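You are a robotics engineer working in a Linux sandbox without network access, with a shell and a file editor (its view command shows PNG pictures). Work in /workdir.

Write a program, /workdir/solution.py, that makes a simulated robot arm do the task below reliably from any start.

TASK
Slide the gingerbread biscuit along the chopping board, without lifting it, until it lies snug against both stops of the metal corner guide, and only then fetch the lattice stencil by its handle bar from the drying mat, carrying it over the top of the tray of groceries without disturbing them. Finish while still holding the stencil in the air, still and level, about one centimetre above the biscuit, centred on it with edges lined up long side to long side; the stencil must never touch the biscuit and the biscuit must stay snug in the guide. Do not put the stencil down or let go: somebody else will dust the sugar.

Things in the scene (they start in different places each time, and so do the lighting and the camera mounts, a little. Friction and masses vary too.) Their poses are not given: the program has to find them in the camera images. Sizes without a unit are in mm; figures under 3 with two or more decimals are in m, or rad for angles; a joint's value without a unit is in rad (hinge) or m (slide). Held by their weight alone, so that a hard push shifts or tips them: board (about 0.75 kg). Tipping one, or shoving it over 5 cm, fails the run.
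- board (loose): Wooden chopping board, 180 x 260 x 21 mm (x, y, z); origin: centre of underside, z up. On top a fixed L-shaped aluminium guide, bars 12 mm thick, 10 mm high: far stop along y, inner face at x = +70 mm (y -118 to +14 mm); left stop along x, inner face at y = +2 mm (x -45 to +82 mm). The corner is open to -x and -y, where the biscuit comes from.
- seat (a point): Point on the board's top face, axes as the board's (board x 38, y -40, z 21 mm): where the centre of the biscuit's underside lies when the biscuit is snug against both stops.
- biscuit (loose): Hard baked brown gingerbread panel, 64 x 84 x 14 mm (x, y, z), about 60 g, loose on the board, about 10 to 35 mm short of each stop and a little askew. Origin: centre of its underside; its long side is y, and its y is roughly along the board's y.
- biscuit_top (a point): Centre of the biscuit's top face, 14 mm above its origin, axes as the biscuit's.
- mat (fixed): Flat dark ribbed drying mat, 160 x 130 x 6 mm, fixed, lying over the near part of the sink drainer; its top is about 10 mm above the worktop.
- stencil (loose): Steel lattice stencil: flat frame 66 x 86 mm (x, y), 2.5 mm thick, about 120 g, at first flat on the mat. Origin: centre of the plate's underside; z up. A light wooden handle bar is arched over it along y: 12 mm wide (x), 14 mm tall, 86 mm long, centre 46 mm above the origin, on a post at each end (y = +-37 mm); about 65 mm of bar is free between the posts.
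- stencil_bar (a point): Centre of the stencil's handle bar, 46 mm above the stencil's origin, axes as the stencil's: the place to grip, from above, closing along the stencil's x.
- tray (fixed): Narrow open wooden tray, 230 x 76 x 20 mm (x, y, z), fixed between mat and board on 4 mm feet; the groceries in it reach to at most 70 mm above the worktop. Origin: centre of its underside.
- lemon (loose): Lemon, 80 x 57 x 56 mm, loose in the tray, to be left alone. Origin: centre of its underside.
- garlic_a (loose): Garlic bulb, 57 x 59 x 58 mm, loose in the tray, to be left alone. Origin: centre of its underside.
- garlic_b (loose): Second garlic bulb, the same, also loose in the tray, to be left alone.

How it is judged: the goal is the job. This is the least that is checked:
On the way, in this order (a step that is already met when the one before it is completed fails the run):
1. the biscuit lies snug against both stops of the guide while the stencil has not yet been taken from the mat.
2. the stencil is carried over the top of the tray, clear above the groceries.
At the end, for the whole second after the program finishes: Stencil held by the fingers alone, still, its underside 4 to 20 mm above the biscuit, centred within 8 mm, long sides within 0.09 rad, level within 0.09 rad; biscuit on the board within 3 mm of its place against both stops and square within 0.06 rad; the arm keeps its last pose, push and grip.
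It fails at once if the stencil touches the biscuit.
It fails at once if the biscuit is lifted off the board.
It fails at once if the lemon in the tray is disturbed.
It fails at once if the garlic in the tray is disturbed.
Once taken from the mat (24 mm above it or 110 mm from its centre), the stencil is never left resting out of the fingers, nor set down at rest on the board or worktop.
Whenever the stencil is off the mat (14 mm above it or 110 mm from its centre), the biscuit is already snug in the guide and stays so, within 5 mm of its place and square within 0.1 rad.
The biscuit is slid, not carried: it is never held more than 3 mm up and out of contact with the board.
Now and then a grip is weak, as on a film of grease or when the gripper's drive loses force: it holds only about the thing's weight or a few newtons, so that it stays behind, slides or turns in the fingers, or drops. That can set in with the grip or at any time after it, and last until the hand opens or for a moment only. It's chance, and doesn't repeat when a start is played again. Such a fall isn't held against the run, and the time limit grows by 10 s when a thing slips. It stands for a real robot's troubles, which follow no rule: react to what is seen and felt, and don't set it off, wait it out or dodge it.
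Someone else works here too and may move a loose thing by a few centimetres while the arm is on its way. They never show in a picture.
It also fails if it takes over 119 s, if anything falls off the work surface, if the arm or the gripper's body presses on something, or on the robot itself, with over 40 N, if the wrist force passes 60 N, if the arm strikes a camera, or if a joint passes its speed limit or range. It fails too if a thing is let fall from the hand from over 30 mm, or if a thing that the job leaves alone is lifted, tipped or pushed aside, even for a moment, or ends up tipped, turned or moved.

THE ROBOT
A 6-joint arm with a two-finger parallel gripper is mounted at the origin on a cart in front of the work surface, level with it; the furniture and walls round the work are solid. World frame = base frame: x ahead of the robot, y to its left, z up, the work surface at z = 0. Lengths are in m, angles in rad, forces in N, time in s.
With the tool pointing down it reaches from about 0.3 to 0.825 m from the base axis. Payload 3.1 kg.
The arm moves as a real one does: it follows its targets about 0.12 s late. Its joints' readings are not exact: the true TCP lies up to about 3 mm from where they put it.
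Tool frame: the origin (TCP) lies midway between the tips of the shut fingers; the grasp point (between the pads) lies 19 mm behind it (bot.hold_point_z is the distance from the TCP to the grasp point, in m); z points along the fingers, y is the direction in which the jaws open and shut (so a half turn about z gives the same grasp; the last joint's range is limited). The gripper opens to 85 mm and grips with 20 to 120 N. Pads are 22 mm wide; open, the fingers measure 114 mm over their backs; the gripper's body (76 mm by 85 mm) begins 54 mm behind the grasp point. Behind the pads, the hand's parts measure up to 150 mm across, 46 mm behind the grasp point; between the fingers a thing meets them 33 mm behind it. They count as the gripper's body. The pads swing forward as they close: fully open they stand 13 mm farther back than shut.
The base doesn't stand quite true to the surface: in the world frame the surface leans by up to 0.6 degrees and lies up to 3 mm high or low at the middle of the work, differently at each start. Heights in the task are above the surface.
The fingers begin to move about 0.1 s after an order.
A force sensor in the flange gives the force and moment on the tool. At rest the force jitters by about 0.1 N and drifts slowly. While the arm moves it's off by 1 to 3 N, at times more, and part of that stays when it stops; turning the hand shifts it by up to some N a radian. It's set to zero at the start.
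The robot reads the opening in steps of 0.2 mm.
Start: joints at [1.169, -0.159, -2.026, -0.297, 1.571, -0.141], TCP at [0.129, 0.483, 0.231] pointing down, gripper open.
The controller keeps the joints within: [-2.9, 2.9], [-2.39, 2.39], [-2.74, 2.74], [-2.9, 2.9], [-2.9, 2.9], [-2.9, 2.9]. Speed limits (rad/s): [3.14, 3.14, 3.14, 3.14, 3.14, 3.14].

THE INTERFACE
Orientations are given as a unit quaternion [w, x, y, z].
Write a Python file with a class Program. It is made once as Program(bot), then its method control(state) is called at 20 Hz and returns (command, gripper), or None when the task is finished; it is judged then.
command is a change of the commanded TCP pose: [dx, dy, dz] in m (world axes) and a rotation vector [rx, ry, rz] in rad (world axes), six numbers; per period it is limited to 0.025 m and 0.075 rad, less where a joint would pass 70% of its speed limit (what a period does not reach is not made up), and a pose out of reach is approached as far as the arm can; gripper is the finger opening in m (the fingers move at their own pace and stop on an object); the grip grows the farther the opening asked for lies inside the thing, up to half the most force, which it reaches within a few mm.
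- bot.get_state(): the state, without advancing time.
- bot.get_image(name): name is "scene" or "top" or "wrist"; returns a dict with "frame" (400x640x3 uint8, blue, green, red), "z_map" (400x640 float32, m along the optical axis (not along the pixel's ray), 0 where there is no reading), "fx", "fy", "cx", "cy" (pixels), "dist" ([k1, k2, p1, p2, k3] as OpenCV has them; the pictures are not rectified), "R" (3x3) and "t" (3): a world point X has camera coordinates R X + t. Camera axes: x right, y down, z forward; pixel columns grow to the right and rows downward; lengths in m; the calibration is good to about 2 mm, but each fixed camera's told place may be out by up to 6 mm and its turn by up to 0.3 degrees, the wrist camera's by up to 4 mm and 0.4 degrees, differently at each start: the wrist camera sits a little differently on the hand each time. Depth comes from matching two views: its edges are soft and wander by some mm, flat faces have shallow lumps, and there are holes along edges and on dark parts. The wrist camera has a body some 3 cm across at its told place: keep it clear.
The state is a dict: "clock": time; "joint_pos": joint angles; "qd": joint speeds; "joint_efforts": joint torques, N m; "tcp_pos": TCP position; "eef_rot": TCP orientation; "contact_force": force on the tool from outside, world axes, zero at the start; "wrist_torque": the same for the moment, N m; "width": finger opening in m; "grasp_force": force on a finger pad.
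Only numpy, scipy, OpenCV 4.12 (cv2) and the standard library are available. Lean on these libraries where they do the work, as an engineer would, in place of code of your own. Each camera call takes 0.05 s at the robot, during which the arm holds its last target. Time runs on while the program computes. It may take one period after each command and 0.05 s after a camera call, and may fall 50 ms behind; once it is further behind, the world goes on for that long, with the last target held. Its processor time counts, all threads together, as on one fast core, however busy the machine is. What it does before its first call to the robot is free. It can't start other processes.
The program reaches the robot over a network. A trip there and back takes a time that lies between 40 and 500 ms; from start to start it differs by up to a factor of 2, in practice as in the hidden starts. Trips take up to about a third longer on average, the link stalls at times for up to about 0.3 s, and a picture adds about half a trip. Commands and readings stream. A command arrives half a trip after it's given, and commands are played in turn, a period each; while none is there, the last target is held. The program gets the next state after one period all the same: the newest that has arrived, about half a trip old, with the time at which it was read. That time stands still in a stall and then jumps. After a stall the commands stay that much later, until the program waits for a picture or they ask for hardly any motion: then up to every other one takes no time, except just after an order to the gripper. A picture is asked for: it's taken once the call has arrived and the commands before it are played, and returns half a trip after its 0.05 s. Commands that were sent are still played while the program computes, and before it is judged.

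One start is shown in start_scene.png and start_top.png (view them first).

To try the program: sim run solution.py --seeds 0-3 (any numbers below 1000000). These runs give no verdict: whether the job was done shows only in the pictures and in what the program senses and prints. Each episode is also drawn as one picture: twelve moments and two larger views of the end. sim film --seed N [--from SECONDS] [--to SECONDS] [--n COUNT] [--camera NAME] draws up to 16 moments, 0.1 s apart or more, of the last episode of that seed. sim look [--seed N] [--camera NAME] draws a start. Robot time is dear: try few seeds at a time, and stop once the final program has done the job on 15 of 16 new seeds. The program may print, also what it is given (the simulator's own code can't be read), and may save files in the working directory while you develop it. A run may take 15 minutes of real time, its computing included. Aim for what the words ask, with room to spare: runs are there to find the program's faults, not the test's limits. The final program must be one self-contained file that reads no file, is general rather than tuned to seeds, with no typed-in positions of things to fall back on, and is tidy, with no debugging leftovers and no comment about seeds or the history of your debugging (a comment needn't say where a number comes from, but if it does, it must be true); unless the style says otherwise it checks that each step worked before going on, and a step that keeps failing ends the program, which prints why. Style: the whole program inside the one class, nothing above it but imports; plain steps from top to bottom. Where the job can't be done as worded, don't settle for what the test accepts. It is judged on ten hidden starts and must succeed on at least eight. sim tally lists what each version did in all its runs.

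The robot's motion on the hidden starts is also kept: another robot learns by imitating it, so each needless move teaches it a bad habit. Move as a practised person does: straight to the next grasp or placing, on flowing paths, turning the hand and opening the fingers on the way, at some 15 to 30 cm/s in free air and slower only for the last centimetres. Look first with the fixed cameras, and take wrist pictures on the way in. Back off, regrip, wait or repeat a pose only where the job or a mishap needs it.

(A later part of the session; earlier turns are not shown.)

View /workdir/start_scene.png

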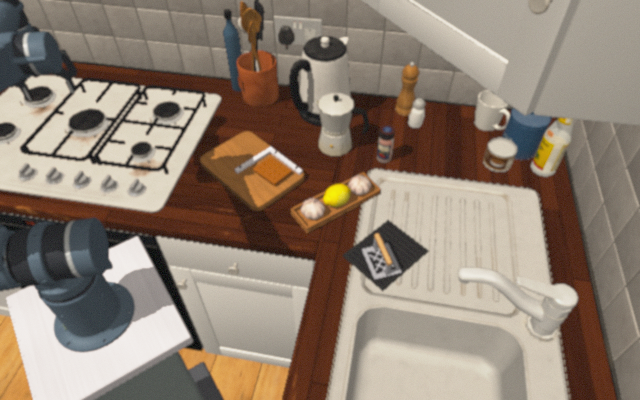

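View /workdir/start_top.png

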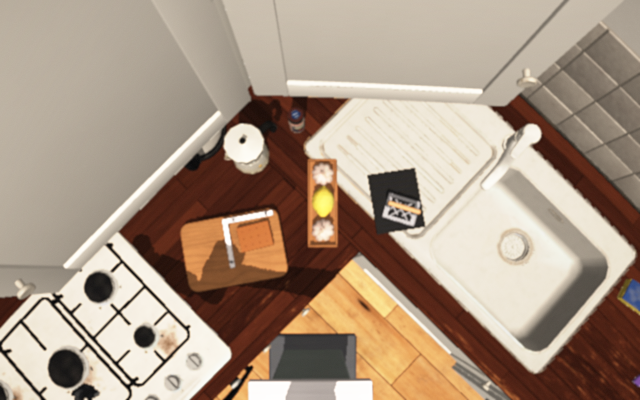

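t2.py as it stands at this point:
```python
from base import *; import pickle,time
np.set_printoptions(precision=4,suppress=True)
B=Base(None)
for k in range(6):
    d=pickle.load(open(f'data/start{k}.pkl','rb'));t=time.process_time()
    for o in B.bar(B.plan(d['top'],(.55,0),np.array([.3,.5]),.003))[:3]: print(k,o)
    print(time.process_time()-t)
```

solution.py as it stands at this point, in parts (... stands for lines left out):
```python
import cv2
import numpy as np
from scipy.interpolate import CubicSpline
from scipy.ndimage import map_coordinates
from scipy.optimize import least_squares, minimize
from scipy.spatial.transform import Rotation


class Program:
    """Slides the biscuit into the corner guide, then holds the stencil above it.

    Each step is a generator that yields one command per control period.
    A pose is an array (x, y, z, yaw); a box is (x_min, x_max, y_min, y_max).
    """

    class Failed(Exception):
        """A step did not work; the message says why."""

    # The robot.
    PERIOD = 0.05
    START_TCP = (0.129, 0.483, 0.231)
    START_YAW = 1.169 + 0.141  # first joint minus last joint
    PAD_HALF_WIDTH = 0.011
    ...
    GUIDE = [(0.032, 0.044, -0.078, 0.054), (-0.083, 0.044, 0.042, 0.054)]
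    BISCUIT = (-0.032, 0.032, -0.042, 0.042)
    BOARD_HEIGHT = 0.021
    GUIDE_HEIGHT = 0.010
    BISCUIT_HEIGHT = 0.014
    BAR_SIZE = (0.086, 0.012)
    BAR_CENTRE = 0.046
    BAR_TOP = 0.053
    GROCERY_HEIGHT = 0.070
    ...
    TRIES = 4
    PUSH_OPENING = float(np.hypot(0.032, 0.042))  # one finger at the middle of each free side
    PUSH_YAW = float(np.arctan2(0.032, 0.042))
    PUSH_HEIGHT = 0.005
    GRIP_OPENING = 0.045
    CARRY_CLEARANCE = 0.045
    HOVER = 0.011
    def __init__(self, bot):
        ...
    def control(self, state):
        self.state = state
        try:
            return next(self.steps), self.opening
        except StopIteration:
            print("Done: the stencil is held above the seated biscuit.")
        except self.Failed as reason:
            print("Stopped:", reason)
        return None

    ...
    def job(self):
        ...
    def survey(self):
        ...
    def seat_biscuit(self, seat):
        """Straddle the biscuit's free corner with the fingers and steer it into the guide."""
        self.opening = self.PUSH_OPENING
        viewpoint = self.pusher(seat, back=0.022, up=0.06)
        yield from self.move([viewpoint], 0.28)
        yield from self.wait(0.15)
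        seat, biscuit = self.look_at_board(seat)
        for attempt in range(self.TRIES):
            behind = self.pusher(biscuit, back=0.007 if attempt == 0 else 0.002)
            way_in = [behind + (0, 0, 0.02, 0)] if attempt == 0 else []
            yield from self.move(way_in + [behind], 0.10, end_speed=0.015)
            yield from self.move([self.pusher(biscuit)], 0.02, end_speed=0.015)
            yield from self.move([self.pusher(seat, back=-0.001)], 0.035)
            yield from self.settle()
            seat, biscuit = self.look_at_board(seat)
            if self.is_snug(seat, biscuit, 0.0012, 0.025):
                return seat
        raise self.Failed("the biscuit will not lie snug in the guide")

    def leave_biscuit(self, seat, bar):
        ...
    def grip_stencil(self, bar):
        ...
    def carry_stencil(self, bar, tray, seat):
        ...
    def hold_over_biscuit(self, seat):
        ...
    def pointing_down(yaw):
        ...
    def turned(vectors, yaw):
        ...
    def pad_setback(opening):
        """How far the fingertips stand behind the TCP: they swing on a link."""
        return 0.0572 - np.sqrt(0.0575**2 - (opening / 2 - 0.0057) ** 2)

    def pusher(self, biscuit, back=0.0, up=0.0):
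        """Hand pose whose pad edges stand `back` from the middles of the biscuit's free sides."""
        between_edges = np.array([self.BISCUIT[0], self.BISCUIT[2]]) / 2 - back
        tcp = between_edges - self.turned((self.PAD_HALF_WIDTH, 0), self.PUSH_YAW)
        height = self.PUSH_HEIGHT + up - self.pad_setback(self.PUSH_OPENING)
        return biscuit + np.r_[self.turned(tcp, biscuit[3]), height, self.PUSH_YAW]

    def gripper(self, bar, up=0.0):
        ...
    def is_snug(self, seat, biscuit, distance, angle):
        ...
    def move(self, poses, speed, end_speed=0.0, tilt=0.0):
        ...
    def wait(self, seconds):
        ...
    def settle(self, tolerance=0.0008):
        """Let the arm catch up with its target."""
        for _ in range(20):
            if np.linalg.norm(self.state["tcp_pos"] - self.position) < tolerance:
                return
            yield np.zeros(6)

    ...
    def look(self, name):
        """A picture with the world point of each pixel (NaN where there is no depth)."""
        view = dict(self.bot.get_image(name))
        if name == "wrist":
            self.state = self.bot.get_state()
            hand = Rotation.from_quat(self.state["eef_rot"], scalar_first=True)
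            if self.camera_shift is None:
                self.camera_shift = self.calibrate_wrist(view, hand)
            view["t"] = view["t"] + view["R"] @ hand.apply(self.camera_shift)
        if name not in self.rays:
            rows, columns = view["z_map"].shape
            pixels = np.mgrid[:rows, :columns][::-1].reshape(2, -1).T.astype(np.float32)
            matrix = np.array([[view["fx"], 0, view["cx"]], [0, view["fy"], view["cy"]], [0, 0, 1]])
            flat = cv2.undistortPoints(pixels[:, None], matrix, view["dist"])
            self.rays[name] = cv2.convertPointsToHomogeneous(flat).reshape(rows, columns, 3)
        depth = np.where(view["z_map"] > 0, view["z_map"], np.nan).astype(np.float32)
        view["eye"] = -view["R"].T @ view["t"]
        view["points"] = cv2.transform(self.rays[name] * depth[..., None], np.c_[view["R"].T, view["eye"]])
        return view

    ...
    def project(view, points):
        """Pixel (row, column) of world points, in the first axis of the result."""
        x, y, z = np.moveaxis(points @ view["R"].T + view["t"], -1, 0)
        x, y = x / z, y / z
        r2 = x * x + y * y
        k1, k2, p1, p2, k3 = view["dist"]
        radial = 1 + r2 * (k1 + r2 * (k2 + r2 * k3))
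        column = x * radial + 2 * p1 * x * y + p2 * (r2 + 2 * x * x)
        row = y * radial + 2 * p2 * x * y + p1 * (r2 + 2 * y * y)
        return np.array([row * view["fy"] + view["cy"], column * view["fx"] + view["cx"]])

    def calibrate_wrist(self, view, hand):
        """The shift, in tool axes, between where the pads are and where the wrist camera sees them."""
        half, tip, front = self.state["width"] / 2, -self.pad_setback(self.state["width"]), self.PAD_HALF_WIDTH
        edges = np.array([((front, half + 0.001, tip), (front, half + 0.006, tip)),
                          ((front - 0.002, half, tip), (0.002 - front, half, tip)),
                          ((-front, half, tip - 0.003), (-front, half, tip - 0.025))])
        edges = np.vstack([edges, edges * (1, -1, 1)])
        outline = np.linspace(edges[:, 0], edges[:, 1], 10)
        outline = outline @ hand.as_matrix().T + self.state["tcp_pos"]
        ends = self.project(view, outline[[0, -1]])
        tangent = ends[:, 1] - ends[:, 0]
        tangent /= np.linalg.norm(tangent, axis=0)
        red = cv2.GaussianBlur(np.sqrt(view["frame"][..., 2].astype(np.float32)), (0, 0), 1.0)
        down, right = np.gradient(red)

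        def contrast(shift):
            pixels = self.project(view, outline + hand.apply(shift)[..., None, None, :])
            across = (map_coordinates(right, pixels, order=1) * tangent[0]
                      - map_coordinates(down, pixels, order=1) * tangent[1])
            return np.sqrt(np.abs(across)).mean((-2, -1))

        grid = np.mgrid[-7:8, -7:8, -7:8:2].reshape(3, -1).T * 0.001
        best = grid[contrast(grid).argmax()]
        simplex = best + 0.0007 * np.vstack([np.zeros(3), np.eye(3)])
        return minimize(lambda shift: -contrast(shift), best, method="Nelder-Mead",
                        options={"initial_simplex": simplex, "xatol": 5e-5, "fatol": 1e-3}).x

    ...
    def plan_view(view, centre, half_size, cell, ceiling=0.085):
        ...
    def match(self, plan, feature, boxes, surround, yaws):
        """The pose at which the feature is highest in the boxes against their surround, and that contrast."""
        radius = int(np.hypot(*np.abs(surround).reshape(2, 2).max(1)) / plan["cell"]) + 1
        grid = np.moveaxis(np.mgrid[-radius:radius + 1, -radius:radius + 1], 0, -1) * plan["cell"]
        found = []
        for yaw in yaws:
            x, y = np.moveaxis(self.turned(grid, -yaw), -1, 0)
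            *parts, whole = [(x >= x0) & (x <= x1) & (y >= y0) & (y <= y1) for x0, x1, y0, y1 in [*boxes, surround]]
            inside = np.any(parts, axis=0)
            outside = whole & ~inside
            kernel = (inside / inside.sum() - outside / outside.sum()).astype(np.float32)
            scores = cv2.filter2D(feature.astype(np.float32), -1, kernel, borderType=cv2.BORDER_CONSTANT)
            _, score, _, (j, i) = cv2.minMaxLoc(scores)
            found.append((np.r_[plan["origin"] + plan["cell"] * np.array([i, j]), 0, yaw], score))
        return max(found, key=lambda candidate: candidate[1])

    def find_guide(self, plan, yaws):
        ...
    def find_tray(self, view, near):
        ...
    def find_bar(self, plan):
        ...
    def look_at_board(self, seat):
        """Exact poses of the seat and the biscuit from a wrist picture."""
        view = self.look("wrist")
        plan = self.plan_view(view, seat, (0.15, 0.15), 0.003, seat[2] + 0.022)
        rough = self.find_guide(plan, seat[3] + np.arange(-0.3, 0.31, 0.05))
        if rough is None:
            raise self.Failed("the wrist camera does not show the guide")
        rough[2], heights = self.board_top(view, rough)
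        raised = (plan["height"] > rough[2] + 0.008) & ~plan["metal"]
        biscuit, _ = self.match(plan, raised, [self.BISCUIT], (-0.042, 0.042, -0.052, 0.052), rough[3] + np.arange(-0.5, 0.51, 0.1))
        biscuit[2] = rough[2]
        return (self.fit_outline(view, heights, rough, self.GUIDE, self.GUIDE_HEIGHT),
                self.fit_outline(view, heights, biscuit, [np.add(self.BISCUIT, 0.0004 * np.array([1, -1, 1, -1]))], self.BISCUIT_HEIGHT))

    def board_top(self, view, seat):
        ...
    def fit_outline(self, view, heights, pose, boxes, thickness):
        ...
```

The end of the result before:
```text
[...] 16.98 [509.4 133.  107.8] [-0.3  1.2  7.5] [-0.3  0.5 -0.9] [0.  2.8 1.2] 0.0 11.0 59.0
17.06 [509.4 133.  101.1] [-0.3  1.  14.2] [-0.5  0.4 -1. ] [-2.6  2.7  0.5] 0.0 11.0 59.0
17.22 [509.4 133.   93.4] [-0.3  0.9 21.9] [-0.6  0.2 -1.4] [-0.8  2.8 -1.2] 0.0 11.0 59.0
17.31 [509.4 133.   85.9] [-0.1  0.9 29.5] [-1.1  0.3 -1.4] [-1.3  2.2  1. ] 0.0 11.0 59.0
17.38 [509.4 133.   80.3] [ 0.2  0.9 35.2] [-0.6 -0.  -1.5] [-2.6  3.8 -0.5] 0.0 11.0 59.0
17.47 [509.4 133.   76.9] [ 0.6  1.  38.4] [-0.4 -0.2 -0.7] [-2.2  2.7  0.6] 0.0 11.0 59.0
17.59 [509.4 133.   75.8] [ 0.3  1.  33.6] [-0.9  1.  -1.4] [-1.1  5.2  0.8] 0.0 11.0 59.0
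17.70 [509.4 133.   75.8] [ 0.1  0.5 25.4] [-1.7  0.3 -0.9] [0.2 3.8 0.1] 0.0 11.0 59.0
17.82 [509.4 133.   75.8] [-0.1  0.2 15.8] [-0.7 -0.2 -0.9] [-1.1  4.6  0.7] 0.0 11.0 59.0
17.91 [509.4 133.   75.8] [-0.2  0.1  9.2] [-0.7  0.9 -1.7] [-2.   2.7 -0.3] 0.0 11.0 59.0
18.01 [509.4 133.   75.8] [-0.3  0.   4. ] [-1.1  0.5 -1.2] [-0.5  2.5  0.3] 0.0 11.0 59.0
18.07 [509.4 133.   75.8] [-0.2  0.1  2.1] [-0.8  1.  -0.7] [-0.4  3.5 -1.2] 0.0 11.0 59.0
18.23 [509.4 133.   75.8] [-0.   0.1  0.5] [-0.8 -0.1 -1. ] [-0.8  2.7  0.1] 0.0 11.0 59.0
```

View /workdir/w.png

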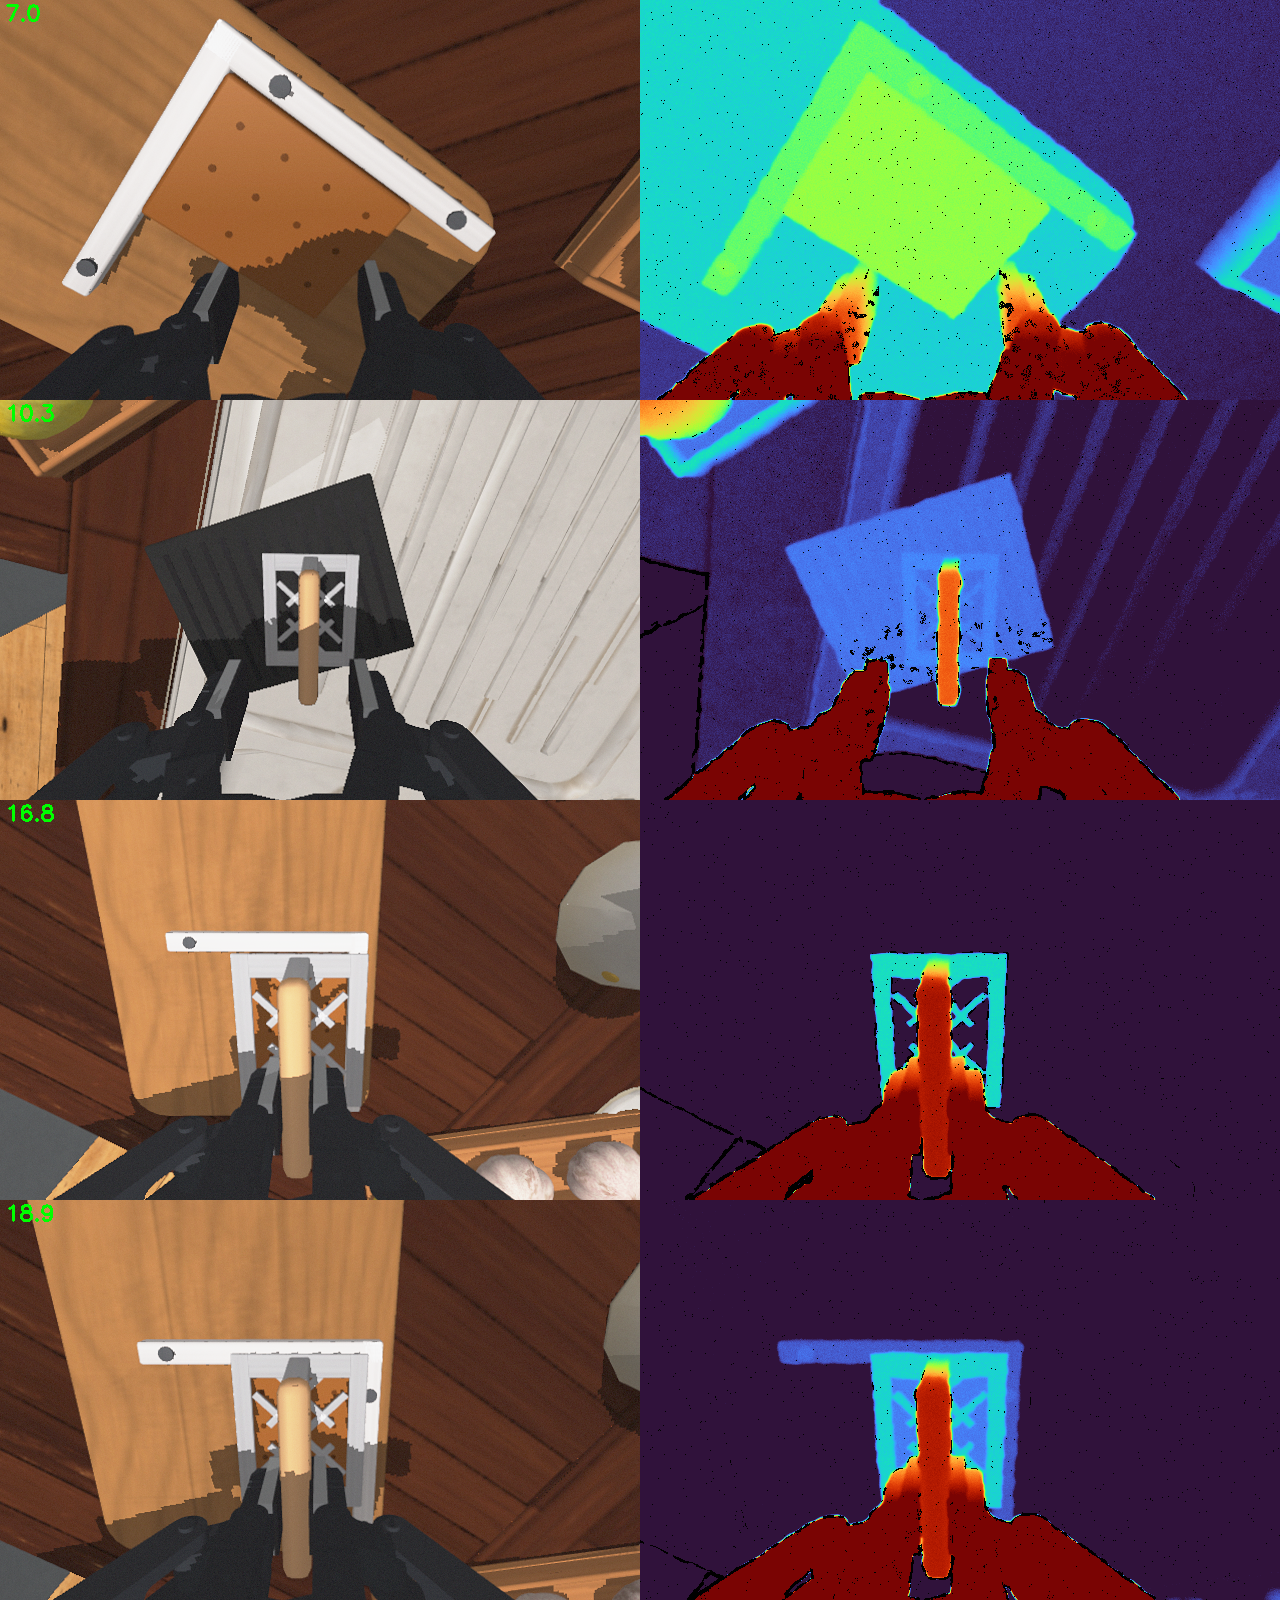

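```bash
cd /workdir; cat > solution.py <<'E'
import cv2
import numpy as np
from scipy.ndimage import map_coordinates
from scipy.optimize import least_squares, minimize
from scipy.spatial.transform import Rotation


class Program:
    """Slides the biscuit into the corner guide, then holds the stencil above it.

    Each step is a generator that yields one command per control period.
    A pose is an array (x, y, z, yaw, tilt); the tilt is about the hand's closing direction.
    A box is (x_min, x_max, y_min, y_max).
    """

    class Failed(Exception):
        """A step did not work; the message says why."""

    # The robot.
    PERIOD = 0.05
    START = (0.129, 0.483, 0.231, 1.169 + 0.141, 0.0)  # the yaw is the first joint minus the last
    PAD_HALF_WIDTH = 0.011
    PUSHING_EDGE = 0.0125  # how far ahead of the TCP the pads meet the biscuit

    # The things. The guide is given about the seat, heights on the stencil from its underside.
    GUIDE = [(0.032, 0.044, -0.078, 0.054), (-0.083, 0.044, 0.042, 0.054)]
    BISCUIT = (-0.032, 0.032, -0.042, 0.042)
    BOARD_HEIGHT = 0.021
    GUIDE_HEIGHT = 0.010
    BISCUIT_HEIGHT = 0.014
    GROCERY_HEIGHT = 0.070
    BAR_LENGTH = 0.086
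    BAR_WIDTH = 0.012
    BAR_CENTRE = 0.046
    BAR_TOP = 0.053
    PLATE_TOP = 0.0025

    # The way the job is done.
    TRIES = 4
    PUSH_OPENING = float(np.hypot(0.032, 0.042))  # one finger at the middle of each free side
    PUSH_YAW = float(np.arctan2(0.032, 0.042))
    PUSH_HEIGHT = 0.005
    LOOK_OPENING = 0.070
    GRIP_OPENING = 0.040
    FIRM_GRIP = 30.0
    CLEAR_HEIGHT = GROCERY_HEIGHT + 0.042
    HOVER = 0.011

    def __init__(self, bot):
        self.bot = bot
        self.state = None
        self.target = np.array(self.START)
        self.opening = 0.085
        self.camera_shift = None
        self.rays = {}
        # The stencil's pose in the hand: ahead of the TCP, below it, and tilted.
        self.true_hold = np.array([0.0, self.BAR_CENTRE - bot.hold_point_z, 0.0])
        self.hold = self.true_hold
        self.steps = self.job()

    def control(self, state):
        self.state = state
        try:
            return next(self.steps), self.opening
        except StopIteration:
            print("Done: the stencil is held above the seated biscuit.")
        except self.Failed as reason:
            print("Stopped:", reason)
        return None

    # ------------------------------------------------------------------ the job

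    def job(self):
        seat, stencil, tray = self.survey()

        for _ in range(self.TRIES):
            seat = yield from self.seat_biscuit(seat)
            stencil = yield from self.reach_stencil(stencil)
            self.opening = 0.0
            yield from self.wait(self.PERIOD)
            if self.still_seated(seat):  # looked at while the fingers close
                break
            print("The biscuit has been moved: seating it again.")
        else:
            raise self.Failed("the biscuit does not stay in the guide")

        place_on_mat = stencil
        for _ in range(self.TRIES):
            if (yield from self.grip()) and (yield from self.carry(stencil, tray, seat)):
                if (yield from self.hold_over_biscuit(seat)):
                    return
            if self.holding() and (yield from self.return_to_mat(place_on_mat, tray)):
                stencil = place_on_mat
            else:
                print("The stencil is not in the fingers: fetching it again.")
                stencil = yield from self.reach_stencil(self.lost_at)
        raise self.Failed("the stencil keeps slipping from the fingers")

    def survey(self):
        """Rough poses of the seat, the stencil and the tray, from a fixed camera."""
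        for camera in ("top", "scene") * 2:
            view = self.look(camera)
            plan = self.plan_of_reach(view)
            seat, stencil = self.find_guide(plan, np.arange(-0.6, 0.61, 0.1)), self.find_stencil(plan)
            if seat is not None and stencil is not None:
                tray = self.find_tray(view, (seat + stencil) / 2)
                if tray is not None:
                    return seat + self.up(self.BOARD_HEIGHT), stencil, tray
        raise self.Failed("the fixed cameras do not show the guide, the stencil and the tray")

    def seat_biscuit(self, seat):
        """Straddle the biscuit's free corner with the fingers and steer it into the guide."""
        self.opening = self.PUSH_OPENING
        viewpoint = self.pusher(seat, back=0.022) + self.up(0.06)
        way = []
        if self.target[2] < self.CLEAR_HEIGHT:
            way = [(self.at_height(pose, self.CLEAR_HEIGHT), 0.25) for pose in (self.target, viewpoint)]
        yield from self.move(*way, (viewpoint, 0.28))
        yield from self.wait(0.1)
        seat, biscuit = self.look_at_board(seat)

        for _ in range(self.TRIES):
            behind = self.pusher(biscuit, back=0.006)
            way = []
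            if np.linalg.norm(behind[:3] - self.target[:3]) > 0.015:
                above = behind + self.up(0.025)
                if self.target[2] < above[2]:
                    way.append((self.at_height(self.target, above[2]), 0.1))
                way.append((above, 0.15))
            yield from self.move(*way, (behind, 0.07), (self.pusher(biscuit), 0.02),
                                 (self.pusher(seat, back=-0.001), 0.035))
            yield from self.settle()
            seat, biscuit = self.look_at_board(seat)
            gaps = self.turned(seat[:2] - biscuit[:2], -seat[3])
            if np.abs(gaps).max() < 0.0013 and abs(seat[3] - biscuit[3]) < 0.025:
                return seat
        raise self.Failed("the biscuit will not lie snug in the guide")

    def reach_stencil(self, stencil):
        """Go to the stencil, clear of the groceries, and lower the open fingers round its bar."""
        self.opening = self.LOOK_OPENING
        self.hold = self.true_hold
        way = []
        if self.target[2] < self.BOARD_HEIGHT + self.BISCUIT_HEIGHT:
            off_biscuit = self.target - np.r_[self.turned((0.007, 0), self.target[3]), 0, 0, 0]
            way = [(off_biscuit, 0.03), (self.at_height(off_biscuit, self.CLEAR_HEIGHT), 0.2)]
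        for _ in range(self.TRIES):
            yield from self.move(*way, (self.at_height(self.holder(stencil), self.CLEAR_HEIGHT), 0.27))
            seen = self.find_stencil(self.plan_view(self.look("wrist"), stencil, (0.14, 0.14), 0.0015), 0.015)
            if seen is not None:
                break
            way, seen = [], self.search_stencil()
            stencil = stencil if seen is None else seen
        else:
            raise self.Failed("the stencil is not to be seen standing upright")
        self.opening = self.GRIP_OPENING
        around_bar = self.holder(seen)
        yield from self.move((around_bar + self.up(0.04), 0.15), (around_bar, 0.08))
        return seen

    def grip(self):
        """Close on the bar, and once more if the grip is feeble. True if the bar is in the fingers."""
        self.lost_at = self.under_hand()
        for _ in range(self.TRIES):
            self.opening = 0.0
            yield from self.wait(2.0, until=lambda: self.state["width"] < self.BAR_WIDTH + 0.002)
            yield from self.wait(0.4, until=lambda: self.state["grasp_force"] > self.FIRM_GRIP)
            if not self.holding():
                return False
            if self.state["grasp_force"] > self.FIRM_GRIP:
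                return True
            print("The grip is feeble: closing again.")
            yield from self.release()
        raise self.Failed("the fingers do not grip the bar firmly")

    def carry(self, stencil, tray, seat):
        """Lift the stencil and take it over the tray to just short of the biscuit. False if it is lost."""
        short = seat + np.r_[self.turned((0, -0.04), seat[3]), 0, 0, 0]
        short = self.at_height(short, self.CLEAR_HEIGHT - 0.012)
        way = [(self.holder(stencil + self.up(0.01)), 0.06),
               (self.holder(self.at_height(stencil, self.CLEAR_HEIGHT)), 0.18)]
        way += [(self.holder(pose), 0.22) for pose in self.over_tray(stencil, short, tray) + [short]]
        return (yield from self.move(*way, loaded=True))

    def hold_over_biscuit(self, seat):
        """Lower the stencil to its place above the biscuit. False if it does not stay put in the fingers."""
        for _ in range(2 * self.TRIES):
            view = self.look("wrist")
            hold = self.find_hold(view) if self.holding() else None
            if hold is None:
                return False
            steady = (np.abs(hold - self.hold) < (0.004, 0.003, 0.04)).all()
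            self.hold = hold
            seat[:] = self.refit_seat(view, seat)
            goal = self.holder(seat + self.up(self.BISCUIT_HEIGHT + self.HOVER))
            off = np.abs(goal - self.target)
            if steady and (off < (0.003, 0.003, 0.003, 0.03, 0.03)).all():
                return True
            if not steady:
                print("The stencil has shifted in the fingers.")
                if not self.hold_is_safe():
                    return False
            way = [(goal + self.up(0.02), 0.15)] if self.target[2] > goal[2] + 0.025 else []
            if not (yield from self.move(*way, (goal, 0.05), loaded=True)):
                return False
            yield from self.settle()
        raise self.Failed("the stencil does not come to rest above the biscuit")

    def hold_is_safe(self):
        """Whether a stencil that has shifted has stopped, with enough of its bar between the pads."""
        before, self.hold = self.hold, self.find_hold(self.look("wrist"))
        if self.hold is None:
            self.hold = before
            return False
        stopped = (np.abs(self.hold - before) < (0.002, 0.001, 0.02)).all()
        return stopped and (np.abs(self.hold - self.true_hold) < (0.025, 0.016, 0.4)).all()

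    def return_to_mat(self, place, tray):
        """Stand a slipping stencil on the mat and put the fingers round its bar anew. False if it is lost."""
        print("The stencil is slipping: taking a new grip at the mat.")
        here = self.at_height(self.under_hand(), self.CLEAR_HEIGHT)
        way = [here] + self.over_tray(here, place, tray) + [self.at_height(place, self.CLEAR_HEIGHT),
                                                            place + self.up(0.03)]
        if not (yield from self.move(*[(self.holder(pose), 0.18) for pose in way],
                                     (self.holder(place), 0.05), loaded=True)):
            return False
        yield from self.settle()
        yield from self.release()
        self.hold = self.true_hold
        yield from self.move((self.holder(place), 0.08))
        return True

    def release(self):
        self.opening = self.BAR_WIDTH + 0.015
        yield from self.wait(1.5, until=lambda: self.state["width"] > self.BAR_WIDTH + 0.005)

    def holding(self):
        return abs(self.state["width"] - self.BAR_WIDTH) < 0.004

    # ------------------------------------------------------------------ poses

    @staticmethod
    def up(height):
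        return np.array([0, 0, height, 0, 0])

    @staticmethod
    def at_height(pose, height):
        return np.r_[pose[:2], height, pose[3:]]

    @staticmethod
    def turned(vectors, angle):
        cos, sin = np.cos(angle), np.sin(angle)
        return np.asarray(vectors) @ np.array([[cos, sin], [-sin, cos]])

    @staticmethod
    def pad_setback(opening):
        """How far the fingertips stand behind the TCP: they swing on a link."""
        return 0.0572 - np.sqrt(0.0575**2 - (opening / 2 - 0.0057) ** 2)

    def pusher(self, biscuit, back=0.0):
        """Hand pose whose pad edges stand `back` from the middles of the biscuit's free sides."""
        between_edges = np.array([self.BISCUIT[0], self.BISCUIT[2]]) / 2 - back
        tcp = between_edges - self.turned((self.PUSHING_EDGE, 0), self.PUSH_YAW)
        height = self.PUSH_HEIGHT - self.pad_setback(self.PUSH_OPENING)
        return biscuit + np.r_[self.turned(tcp, biscuit[3]), height, self.PUSH_YAW, 0]

    def holder(self, stencil):
        """Hand pose that puts the stencil, as it sits in the hand, level at this pose."""
        ahead, below = self.turned(self.hold[:2], -self.hold[2])
        return stencil + np.r_[self.turned((0, -ahead), stencil[3]), below, np.pi / 2, self.hold[2]]

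    def under_hand(self):
        """Pose of a stencil standing on the worktop right below the hand."""
        return np.r_[self.state["tcp_pos"][:2], 0, self.target[3] - np.pi / 2, 0]

    def over_tray(self, start, end, tray):
        """Two poses that lead across the middle part of the tray, if it lies between start and end."""
        (x0, y0), (x1, y1) = self.turned([start[:2] - tray[:2], end[:2] - tray[:2]], -tray[3])
        if y0 * y1 > 0:
            return []
        poses = []
        for share in np.clip([(0.04 * np.sign(y0) - y0) / (y1 - y0), (0.04 * np.sign(y1) - y0) / (y1 - y0)], 0, 1):
            spot = np.clip(x0 + share * (x1 - x0), -0.04, 0.04), y0 + share * (y1 - y0)
            yaw = start[3] + share * (end[3] - start[3])
            poses.append(np.r_[tray[:2] + self.turned(spot, tray[3]), self.CLEAR_HEIGHT, yaw, 0])
        return poses

    # ------------------------------------------------------------------ motion

    def move(self, *legs, loaded=False):
        """Flow through the legs, each a (pose, speed). When loaded, stop and return False if the bar is lost."""
        poses = np.array([self.target] + [pose for pose, _ in legs])
        steps = np.diff(poses, axis=0)
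        durations = np.maximum(np.linalg.norm(steps[:, :3], axis=1) / [speed for _, speed in legs],
                               np.linalg.norm(steps[:, 3:], axis=1) / 0.8)
        times = np.r_[0, np.cumsum(durations + 1e-6)]
        # Averaging over half a second rounds the corners and eases the start and the stop.
        window = np.hanning(13)[1:-1]
        ticks = np.arange(1 - len(window), times[-1] / self.PERIOD + len(window)) * self.PERIOD
        path = np.array([np.convolve(np.interp(ticks, times, axis), window / window.sum(), "valid")
                         for axis in poses.T]).T
        for pose in path[1:]:
            if loaded:
                if not self.holding():
                    return False
                self.lost_at = self.under_hand()
            before, after = (Rotation.from_euler("yxz", (p[4], np.pi, p[3])) for p in (self.target, pose))
            command = np.r_[pose[:3] - self.target[:3], (after * before.inv()).as_rotvec()]
            self.target = pose
            yield command
        return True

    def wait(self, seconds, until=lambda: False):
        for _ in range(round(seconds / self.PERIOD)):
            if until():
                return
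            yield np.zeros(6)

    def settle(self):
        """Let the arm catch up with its target."""
        yield from self.wait(0.6, until=lambda: np.linalg.norm(self.state["tcp_pos"] - self.target[:3]) < 0.002)

    # ------------------------------------------------------------------ cameras

    def look(self, camera):
        """A picture with the world point of each pixel (NaN where there is no depth)."""
        view = dict(self.bot.get_image(camera))
        self.state = self.bot.get_state()
        if camera == "wrist":
            view["hand"] = Rotation.from_quat(self.state["eef_rot"], scalar_first=True)
            if self.camera_shift is None:
                self.camera_shift = self.calibrate_wrist(view)
            view["t"] = view["t"] + view["R"] @ view["hand"].apply(self.camera_shift)
        if camera not in self.rays:
            rows, columns = view["z_map"].shape
            pixels = np.mgrid[:rows, :columns][::-1].reshape(2, -1).T.astype(np.float32)
            matrix = np.array([[view["fx"], 0, view["cx"]], [0, view["fy"], view["cy"]], [0, 0, 1]])
            flat = cv2.undistortPoints(pixels[:, None], matrix, view["dist"])
            self.rays[camera] = cv2.convertPointsToHomogeneous(flat).reshape(rows, columns, 3)
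        depth = np.where(view["z_map"] > 0, view["z_map"], np.nan).astype(np.float32)
        view["eye"] = -view["R"].T @ view["t"]
        view["points"] = cv2.transform(self.rays[camera] * depth[..., None], np.c_[view["R"].T, view["eye"]])
        return view

    @staticmethod
    def project(view, points):
        """Pixel (row, column) of world points, in the first axis of the result."""
        x, y, z = np.moveaxis(points @ view["R"].T + view["t"], -1, 0)
        x, y = x / z, y / z
        r2 = x * x + y * y
        k1, k2, p1, p2, k3 = view["dist"]
        radial = 1 + r2 * (k1 + r2 * (k2 + r2 * k3))
        column = x * radial + 2 * p1 * x * y + p2 * (r2 + 2 * x * x)
        row = y * radial + 2 * p2 * x * y + p1 * (r2 + 2 * y * y)
        return np.array([row * view["fy"] + view["cy"], column * view["fx"] + view["cx"]])

    def calibrate_wrist(self, view):
        """The shift, in tool axes, from where the pads are to where the wrist camera sees their edges."""
        half, tip, front = self.state["width"] / 2, -self.pad_setback(self.state["width"]), self.PAD_HALF_WIDTH
        edges = np.array([((front, half + 0.001, tip), (front, half + 0.006, tip)),
                          ((front - 0.002, half, tip), (0.002 - front, half, tip)),
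                          ((-front, half, tip - 0.003), (-front, half, tip - 0.025))])
        edges = np.vstack([edges, edges * (1, -1, 1)])
        outline = np.linspace(edges[:, 0], edges[:, 1], 10) @ view["hand"].as_matrix().T + self.state["tcp_pos"]
        tangent = self.project(view, outline[-1]) - self.project(view, outline[0])
        tangent /= np.linalg.norm(tangent, axis=0)
        red = cv2.GaussianBlur(np.sqrt(view["frame"][..., 2].astype(np.float32)), (0, 0), 1.0)
        down, right = np.gradient(red)

        def contrast(shift):
            pixels = self.project(view, outline + view["hand"].apply(shift)[..., None, None, :])
            across = (map_coordinates(right, pixels, order=1) * tangent[0]
                      - map_coordinates(down, pixels, order=1) * tangent[1])
            return np.sqrt(np.abs(across)).mean((-2, -1))

        grid = np.mgrid[-10:11, -7:8, -8:9:2].reshape(3, -1).T * 0.001
        best = grid[contrast(grid).argmax()]
        simplex = best + 0.0007 * np.vstack([np.zeros(3), np.eye(3)])
        return minimize(lambda shift: -contrast(shift), best, method="Nelder-Mead",
                        options={"initial_simplex": simplex, "xatol": 5e-5, "fatol": 1e-3}).x

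    @staticmethod
    def plan_view(view, centre, half_size, cell, ceiling=0.1):
        """Height and material on a horizontal grid, leaving out what is above the ceiling."""
        origin = np.subtract(centre[:2], half_size)
        shape = np.ceil(2 * np.array(half_size) / cell).astype(int)
        x, y, z = view["points"].reshape(-1, 3).T
        i, j = (x - origin[0]) / cell + 0.5, (y - origin[1]) / cell + 0.5
        kept = np.flatnonzero((i >= 0) & (i < shape[0]) & (j >= 0) & (j < shape[1]) & (z < ceiling))
        kept = kept[np.argsort(z[kept])]
        cells = i[kept].astype(int), j[kept].astype(int)
        height, colour = np.full(shape, -0.01, np.float32), np.zeros((*shape, 3), np.float32)
        height[cells], colour[cells] = np.maximum(z[kept], -0.01), view["frame"].reshape(-1, 3)[kept]
        blue, green, red = np.moveaxis(colour, -1, 0)
        return {"origin": origin, "cell": cell, "height": height,
                "metal": (blue > 0.72 * red) & (red > 60),
                "wood": (red - blue > 20) & (green > 0.5 * red)}

    def plan_of_reach(self, view):
        """Plan view of all that the arm can reach in front of it."""
        return self.plan_view(view, (0.55, 0.0), (0.3, 0.55), 0.004)

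    # ------------------------------------------------------------------ finding things

    def match(self, plan, feature, boxes, surround, yaws):
        """The pose at which the feature is highest in the boxes against their surround, and that contrast."""
        radius = int(np.hypot(*np.abs(surround).reshape(2, 2).max(1)) / plan["cell"]) + 1
        grid = np.moveaxis(np.mgrid[-radius:radius + 1, -radius:radius + 1], 0, -1) * plan["cell"]
        found = []
        for yaw in yaws:
            x, y = np.moveaxis(self.turned(grid, -yaw), -1, 0)
            *parts, whole = [(x >= x0) & (x <= x1) & (y >= y0) & (y <= y1) for x0, x1, y0, y1 in [*boxes, surround]]
            inside = np.any(parts, axis=0)
            outside = whole & ~inside
            kernel = (inside / inside.sum() - outside / outside.sum()).astype(np.float32)
            scores = cv2.filter2D(feature.astype(np.float32), -1, kernel, borderType=cv2.BORDER_CONSTANT)
            _, score, _, (j, i) = cv2.minMaxLoc(scores)
            found.append((np.r_[plan["origin"] + plan["cell"] * np.array([i, j]), 0, yaw, 0], score))
        return max(found, key=lambda candidate: candidate[1])

    def find_guide(self, plan, yaws, least_score=1.0):
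        """The seat's rough pose, from the bright L on wood."""
        raised = (plan["height"] > 0.003) & (plan["height"] < 0.05)
        feature = raised * np.where(plan["metal"], 1.0, -1.0 * plan["wood"])
        seat, score = self.match(plan, feature, self.GUIDE, (-0.1, 0.05, -0.085, 0.08), yaws)
        return seat if score > least_score else None

    def find_biscuit(self, plan, seat, board_height):
        """The biscuit's rough pose: a raised brown rectangle."""
        raised = np.clip((plan["height"] - board_height) / self.BISCUIT_HEIGHT, 0, 1) * ~plan["metal"]
        biscuit, score = self.match(plan, raised, [self.BISCUIT], (-0.042, 0.042, -0.052, 0.052),
                                    seat[3] + np.arange(-0.5, 0.51, 0.1))
        return biscuit + self.up(board_height) if score > 0.4 else None

    def find_tray(self, view, near):
        """The tray's pose, from its row of groceries."""
        plan = self.plan_view(view, near, (0.27, 0.17), 0.005)
        tray, score = self.match(plan, np.clip(plan["height"], 0, 0.05), [(-0.11, 0.11, -0.025, 0.025)],
                                 (-0.135, 0.135, -0.06, 0.06), np.arange(-0.4, 0.41, 0.1))
        return tray if score > 0.012 else None

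    def find_stencil(self, plan, tolerance=0.03):
        """The stencil's pose, from its bar: a thin, tall, wooden ridge of the right size."""
        height = cv2.morphologyEx(plan["height"], cv2.MORPH_CLOSE, np.ones((3, 3)))
        side = int(0.026 / plan["cell"]) | 1
        ridge = cv2.morphologyEx(height, cv2.MORPH_TOPHAT, np.ones((side, side))) > 0.028
        _, labels, stats, _ = cv2.connectedComponentsWithStats(ridge.astype(np.uint8))
        best = None
        for label in 1 + np.flatnonzero(stats[1:, cv2.CC_STAT_AREA] * plan["cell"] ** 2 > 4e-4):
            blob = labels == label
            spots = plan["origin"] + plan["cell"] * np.argwhere(blob)
            variances, axes = np.linalg.eigh(np.cov(spots.T))
            misfit = np.abs(np.sqrt(12 * np.abs(variances)) - (self.BAR_WIDTH, self.BAR_LENGTH)).sum()
            if misfit < tolerance and plan["wood"][blob].mean() > 0.3:
                yaw = (np.arctan2(axes[1, 0], axes[0, 0]) + np.pi / 2) % np.pi - np.pi / 2
                z = np.percentile(height[blob], 70) - self.BAR_TOP
                best, tolerance = np.r_[spots.mean(0), z, yaw, 0], misfit
        return best

    def search_stencil(self):
        for camera in ("scene", "top"):
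            stencil = self.find_stencil(self.plan_of_reach(self.look(camera)))
            if stencil is not None:
                return stencil
        return None

    def still_seated(self, seat):
        """False if the top camera shows the biscuit well away from its seat."""
        plan = self.plan_view(self.look("top"), seat, (0.18, 0.18), 0.003)
        rough = self.find_guide(plan, seat[3] + np.arange(-0.3, 0.31, 0.05))
        if rough is None:
            return True
        board = plan["wood"] & ~plan["metal"] & (plan["height"] > 0.003)
        biscuit = self.find_biscuit(plan, rough, np.median(plan["height"][board]))
        return biscuit is None or np.linalg.norm(biscuit[:2] - rough[:2]) < 0.012

    def find_seat(self, view, near):
        """The seat's exact pose in a wrist picture (None if not seen), with the plan and heights used."""
        plan = self.plan_view(view, near, (0.16, 0.16), 0.003, near[2] + 0.022)
        rough = self.find_guide(plan, near[3] + np.arange(-0.4, 0.41, 0.05), 0.6)
        if rough is None:
            return None, plan, None
        rough[2], heights = self.board_top(view, rough)
        return self.fit_outline(view, heights, rough, self.GUIDE, self.GUIDE_HEIGHT), plan, heights

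    def refit_seat(self, view, seat):
        """The seat as seen past the held stencil, or as last seen if too little of the guide shows."""
        seen, _, _ = self.find_seat(view, seat)
        return seat if seen is None else seen

    def look_at_board(self, near):
        """Exact poses of the seat and the biscuit from a wrist picture."""
        for _ in range(self.TRIES):
            view = self.look("wrist")
            seat, plan, heights = self.find_seat(view, near)
            biscuit = None if seat is None else self.find_biscuit(plan, seat, seat[2])
            if biscuit is not None:
                top_face = np.add(self.BISCUIT, 0.0004 * np.array([1, -1, 1, -1]))  # it looks a little smaller
                biscuit = self.fit_outline(view, heights, biscuit, [top_face], self.BISCUIT_HEIGHT)
            if biscuit is not None:
                return seat, biscuit
        raise self.Failed("the wrist camera does not show the guide and the biscuit")

    def board_top(self, view, seat):
        """Height of the board's top face at the seat, and each pixel's height above that face."""
        points = view["points"][::5, ::5].reshape(-1, 3) - np.r_[seat[:2], 0]
        x, y = self.turned(points[:, :2], -seat[3]).T
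        on_board = (x > -0.115) & (x < 0.03) & (y > -0.075) & (y < 0.15)
        points = points[on_board & (np.abs(points[:, 2] - self.BOARD_HEIGHT) < 0.02)]
        plane = np.array([0, 0, np.percentile(points[:, 2], 25)])
        design = np.c_[points[:, :2], np.ones(len(points))]
        for band in (0.004, 0.002, 0.0012):
            near = np.abs(design @ plane - points[:, 2]) < band
            plane = np.linalg.lstsq(design[near], points[near, 2], rcond=None)[0]
        heights = view["points"] @ np.float32([-plane[0], -plane[1], 1]) + (plane[:2] @ seat[:2] - plane[2])
        return plane[2], cv2.medianBlur(np.nan_to_num(heights, nan=-1.0).astype(np.float32), 3)

    def fit_outline(self, view, heights, pose, boxes, thickness):
        """Fit the boxes' sides to where the height drops from their top to the board; None if too few show."""
        sides = []
        for x0, x1, y0, y1 in boxes:
            for x in np.arange(x0 + 0.004, x1 - 0.0035, 0.001):
                sides += [(x, y0, 0, -1), (x, y1, 0, 1)]
            for y in np.arange(y0 + 0.004, y1 - 0.0035, 0.001):
                sides += [(x0, y, -1, 0), (x1, y, 1, 0)]
        spots, normals = np.hsplit(np.array(sides), 2)
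        pose = pose.copy()
        for reach in (0.009, 0.007, 0.006):
            arms, outward = self.turned(spots, pose[3]), self.turned(normals, pose[3])
            # A side that faces the camera is met half way up; any other is met at its top edge.
            facing = ((view["eye"][:2] - pose[:2] - arms) * outward).sum(1) > 0
            offsets = (np.arange(24) - 11.5) / 12 * reach
            lines = np.empty((len(arms), len(offsets), 3))
            lines[..., :2] = (pose[:2] + arms)[:, None] + offsets[:, None] * outward[:, None]
            lines[..., 2] = pose[2] + np.where(facing, thickness / 2, thickness)[:, None]
            profile = map_coordinates(heights, self.project(view, lines), order=1, cval=-1.0) / thickness
            clean = ((np.abs(profile[:, :4].mean(1) - 1) < 0.25) & (np.abs(profile[:, -2:].mean(1)) < 0.25)
                     & (np.abs(profile - 0.5) < 0.8).all(1))
            if np.abs(normals[clean]).sum(0).min() < 4:
                return None
            drops = (2 * np.clip(2 * profile[clean] - 0.5, 0, 1).mean(1) - 1) * reach
            design = np.c_[outward, arms[:, 0] * outward[:, 1] - arms[:, 1] * outward[:, 0]][clean]
            pose[[0, 1, 3]] += self.robust_fit(design, drops)
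        return pose

    def find_hold(self, view):
        """How the stencil sits in the hand, from the bar's top and the plate's front edge; None if not seen."""
        points = (view["points"].reshape(-1, 3) - self.state["tcp_pos"]) @ view["hand"].as_matrix()
        blue, _, red = view["frame"].reshape(-1, 3).T.astype(int)
        near = (np.abs(points) < (0.09, 0.03, 0.08)).all(1)
        bar = points[near & (np.abs(points[:, 1]) < 0.003) & (points[:, 2] < 0.015) & (red - blue > 20)]
        bar = bar[np.abs(bar[:, 0] - self.hold[0]) < 0.03]
        if len(bar) < 100:
            return None
        slope, level = self.robust_fit(np.c_[bar[:, 0], np.ones(len(bar))], bar[:, 2])
        tilt = np.arctan(slope)
        along, down = self.turned(points[near & (np.abs(points[:, 1]) > 0.012)][:, ::2], -tilt).T
        plate = np.abs(down - (level * np.cos(tilt) + self.BAR_TOP - self.PLATE_TOP)) < 0.004
        if plate.sum() < 100:
            return None
        origin = np.percentile(along[plate], 98) - self.BAR_LENGTH / 2, np.median(down[plate]) + self.PLATE_TOP
        return np.r_[self.turned(origin, tilt), tilt]

    @staticmethod
    def robust_fit(design, values):
        """Linear least squares that gives little weight to misfits of over half a millimetre."""
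        start = np.linalg.lstsq(design, values, rcond=None)[0]
        return least_squares(lambda p: design @ p - values, start, lambda p: design.copy(),
                             loss="soft_l1", f_scale=0.0005).x
E
cat > t6.py <<'E'
from solution import *; import pickle,time,sys,glob
np.set_printoptions(precision=1,suppress=True,linewidth=160)
class Bot:
    hold_point_z=.0187
    def get_image(s,n): return s.v
    def get_state(s): return s.s
for k in range(6):
  for c in('top','scene'):
    b=Bot();P=Program(b); b.v=pickle.load(open(f'data/start{k}.pkl','rb'))[c];b.s=None
    try: r=P.survey(); print(c,*[1e3*x[:4] for x in r], P.still_seated(r[0]))
    except P.Failed as e: print(c,e)
for tag in('abdc4d','cdf9da','b3412e'):
    log,pics=pickle.load(open(f'data/r_{tag}.pkl','rb'))
    b=Bot();P=Program(b); b.v=pics[0][1];b.s=None; seat,sten,tray=P.survey(); P.camera_shift=np.zeros(3); print(tag)
    for i,(n,v,st,sh) in enumerate(pics[1:]):
        b.v,b.s=v,st;t=time.process_time()
        if i<2: seat,bi=P.look_at_board(seat); print(seat*1e3,bi*1e3,end='')
        elif i==2: print(P.find_stencil(P.plan_view(P.look('wrist'),sten,(.14,.14),.0015),.015)*1e3,end='')
        else:
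            v=P.look('wrist'); s=P.find_seat(v,seat)[0]; print(P.find_hold(v)*1e3, None if s is None else s*1e3,end='')
        print('  %.2f'%(time.process_time()-t))
E
OMP_NUM_THREADS=1 python3 t6.py
```

```text
top [ 494.  134.   21. -200.] [ 599.1 -227.4    5.9   26.4] [651.5 -41.7   0.   -0. ] False
scene [ 486.  142.   21. -100.] [ 598.  -231.7    2.1   88.7] [ 652.   -39.9    0.  -100. ] False
top [486. 134.  21. 100.] [ 615.2 -258.5    8.9  457.3] [615.6 -47.3   0.   -0. ] False
scene [490. 142.  21.  -0.] [ 614.4 -243.5   -1.   397.8] [617.2 -40.8   0.   -0. ] False
top [510. 190.  21. 200.] [ 601.2 -242.5    0.2  -40. ] [600.6 -36.3   0.   -0. ] False
scene [514. 182.  21. 200.] [ 607.8 -244.9    5.1  -46.2] [605.9 -46.5   0.   -0. ] False
top [ 506.  134.   21. -200.] [ 630.9 -238.7    4.9 -503.2] [638.5 -42.4   0.   -0. ] False
scene [ 502.  130.   21. -200.] [ 624.2 -239.6   12.6 -545.3] [633.1 -54.8   0.   -0. ] True
top [ 518.  162.   21. -100.] [ 585.9 -206.3   -7.8  277.5] [ 612.   -42.2    0.  -100. ] False
scene the fixed cameras do not show the guide, the stencil and the tray
top [ 514.  146.   21. -200.] [ 618.1 -226.2    3.2 -132. ] [641.  -35.1   0.   -0. ] False
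scene [ 514.  146.   21. -200.] [ 618.7 -228.4   11.5  -79.9] [641.3 -41.2   0.   -0. ] True
abdc4d
[ 507.   131.6   23.7 -192.8    0. ] [ 487.9  119.9   23.7 -136.3    0. ]  0.07
[ 509.4  133.    23.5 -183.7    0. ] [ 509.   133.1   23.5 -181.6    0. ]  0.06
Traceback (most recent call last):
  File "/workdir/t6.py", line 18, in <module>
    elif i==2: print(P.find_stencil(P.plan_view(P.look('wrist'),sten,(.14,.14),.0015),.015)*1e3,end='')
                     ~~~~~~~~~~~~~~~~~~~~~~~~~~~~~~~~~~~~~~~~~~~~~~~~~~~~~~~~~~~~~~~~~~~~~~^~~~
TypeError: unsupported operand type(s) for *: 'NoneType' and 'float'
```

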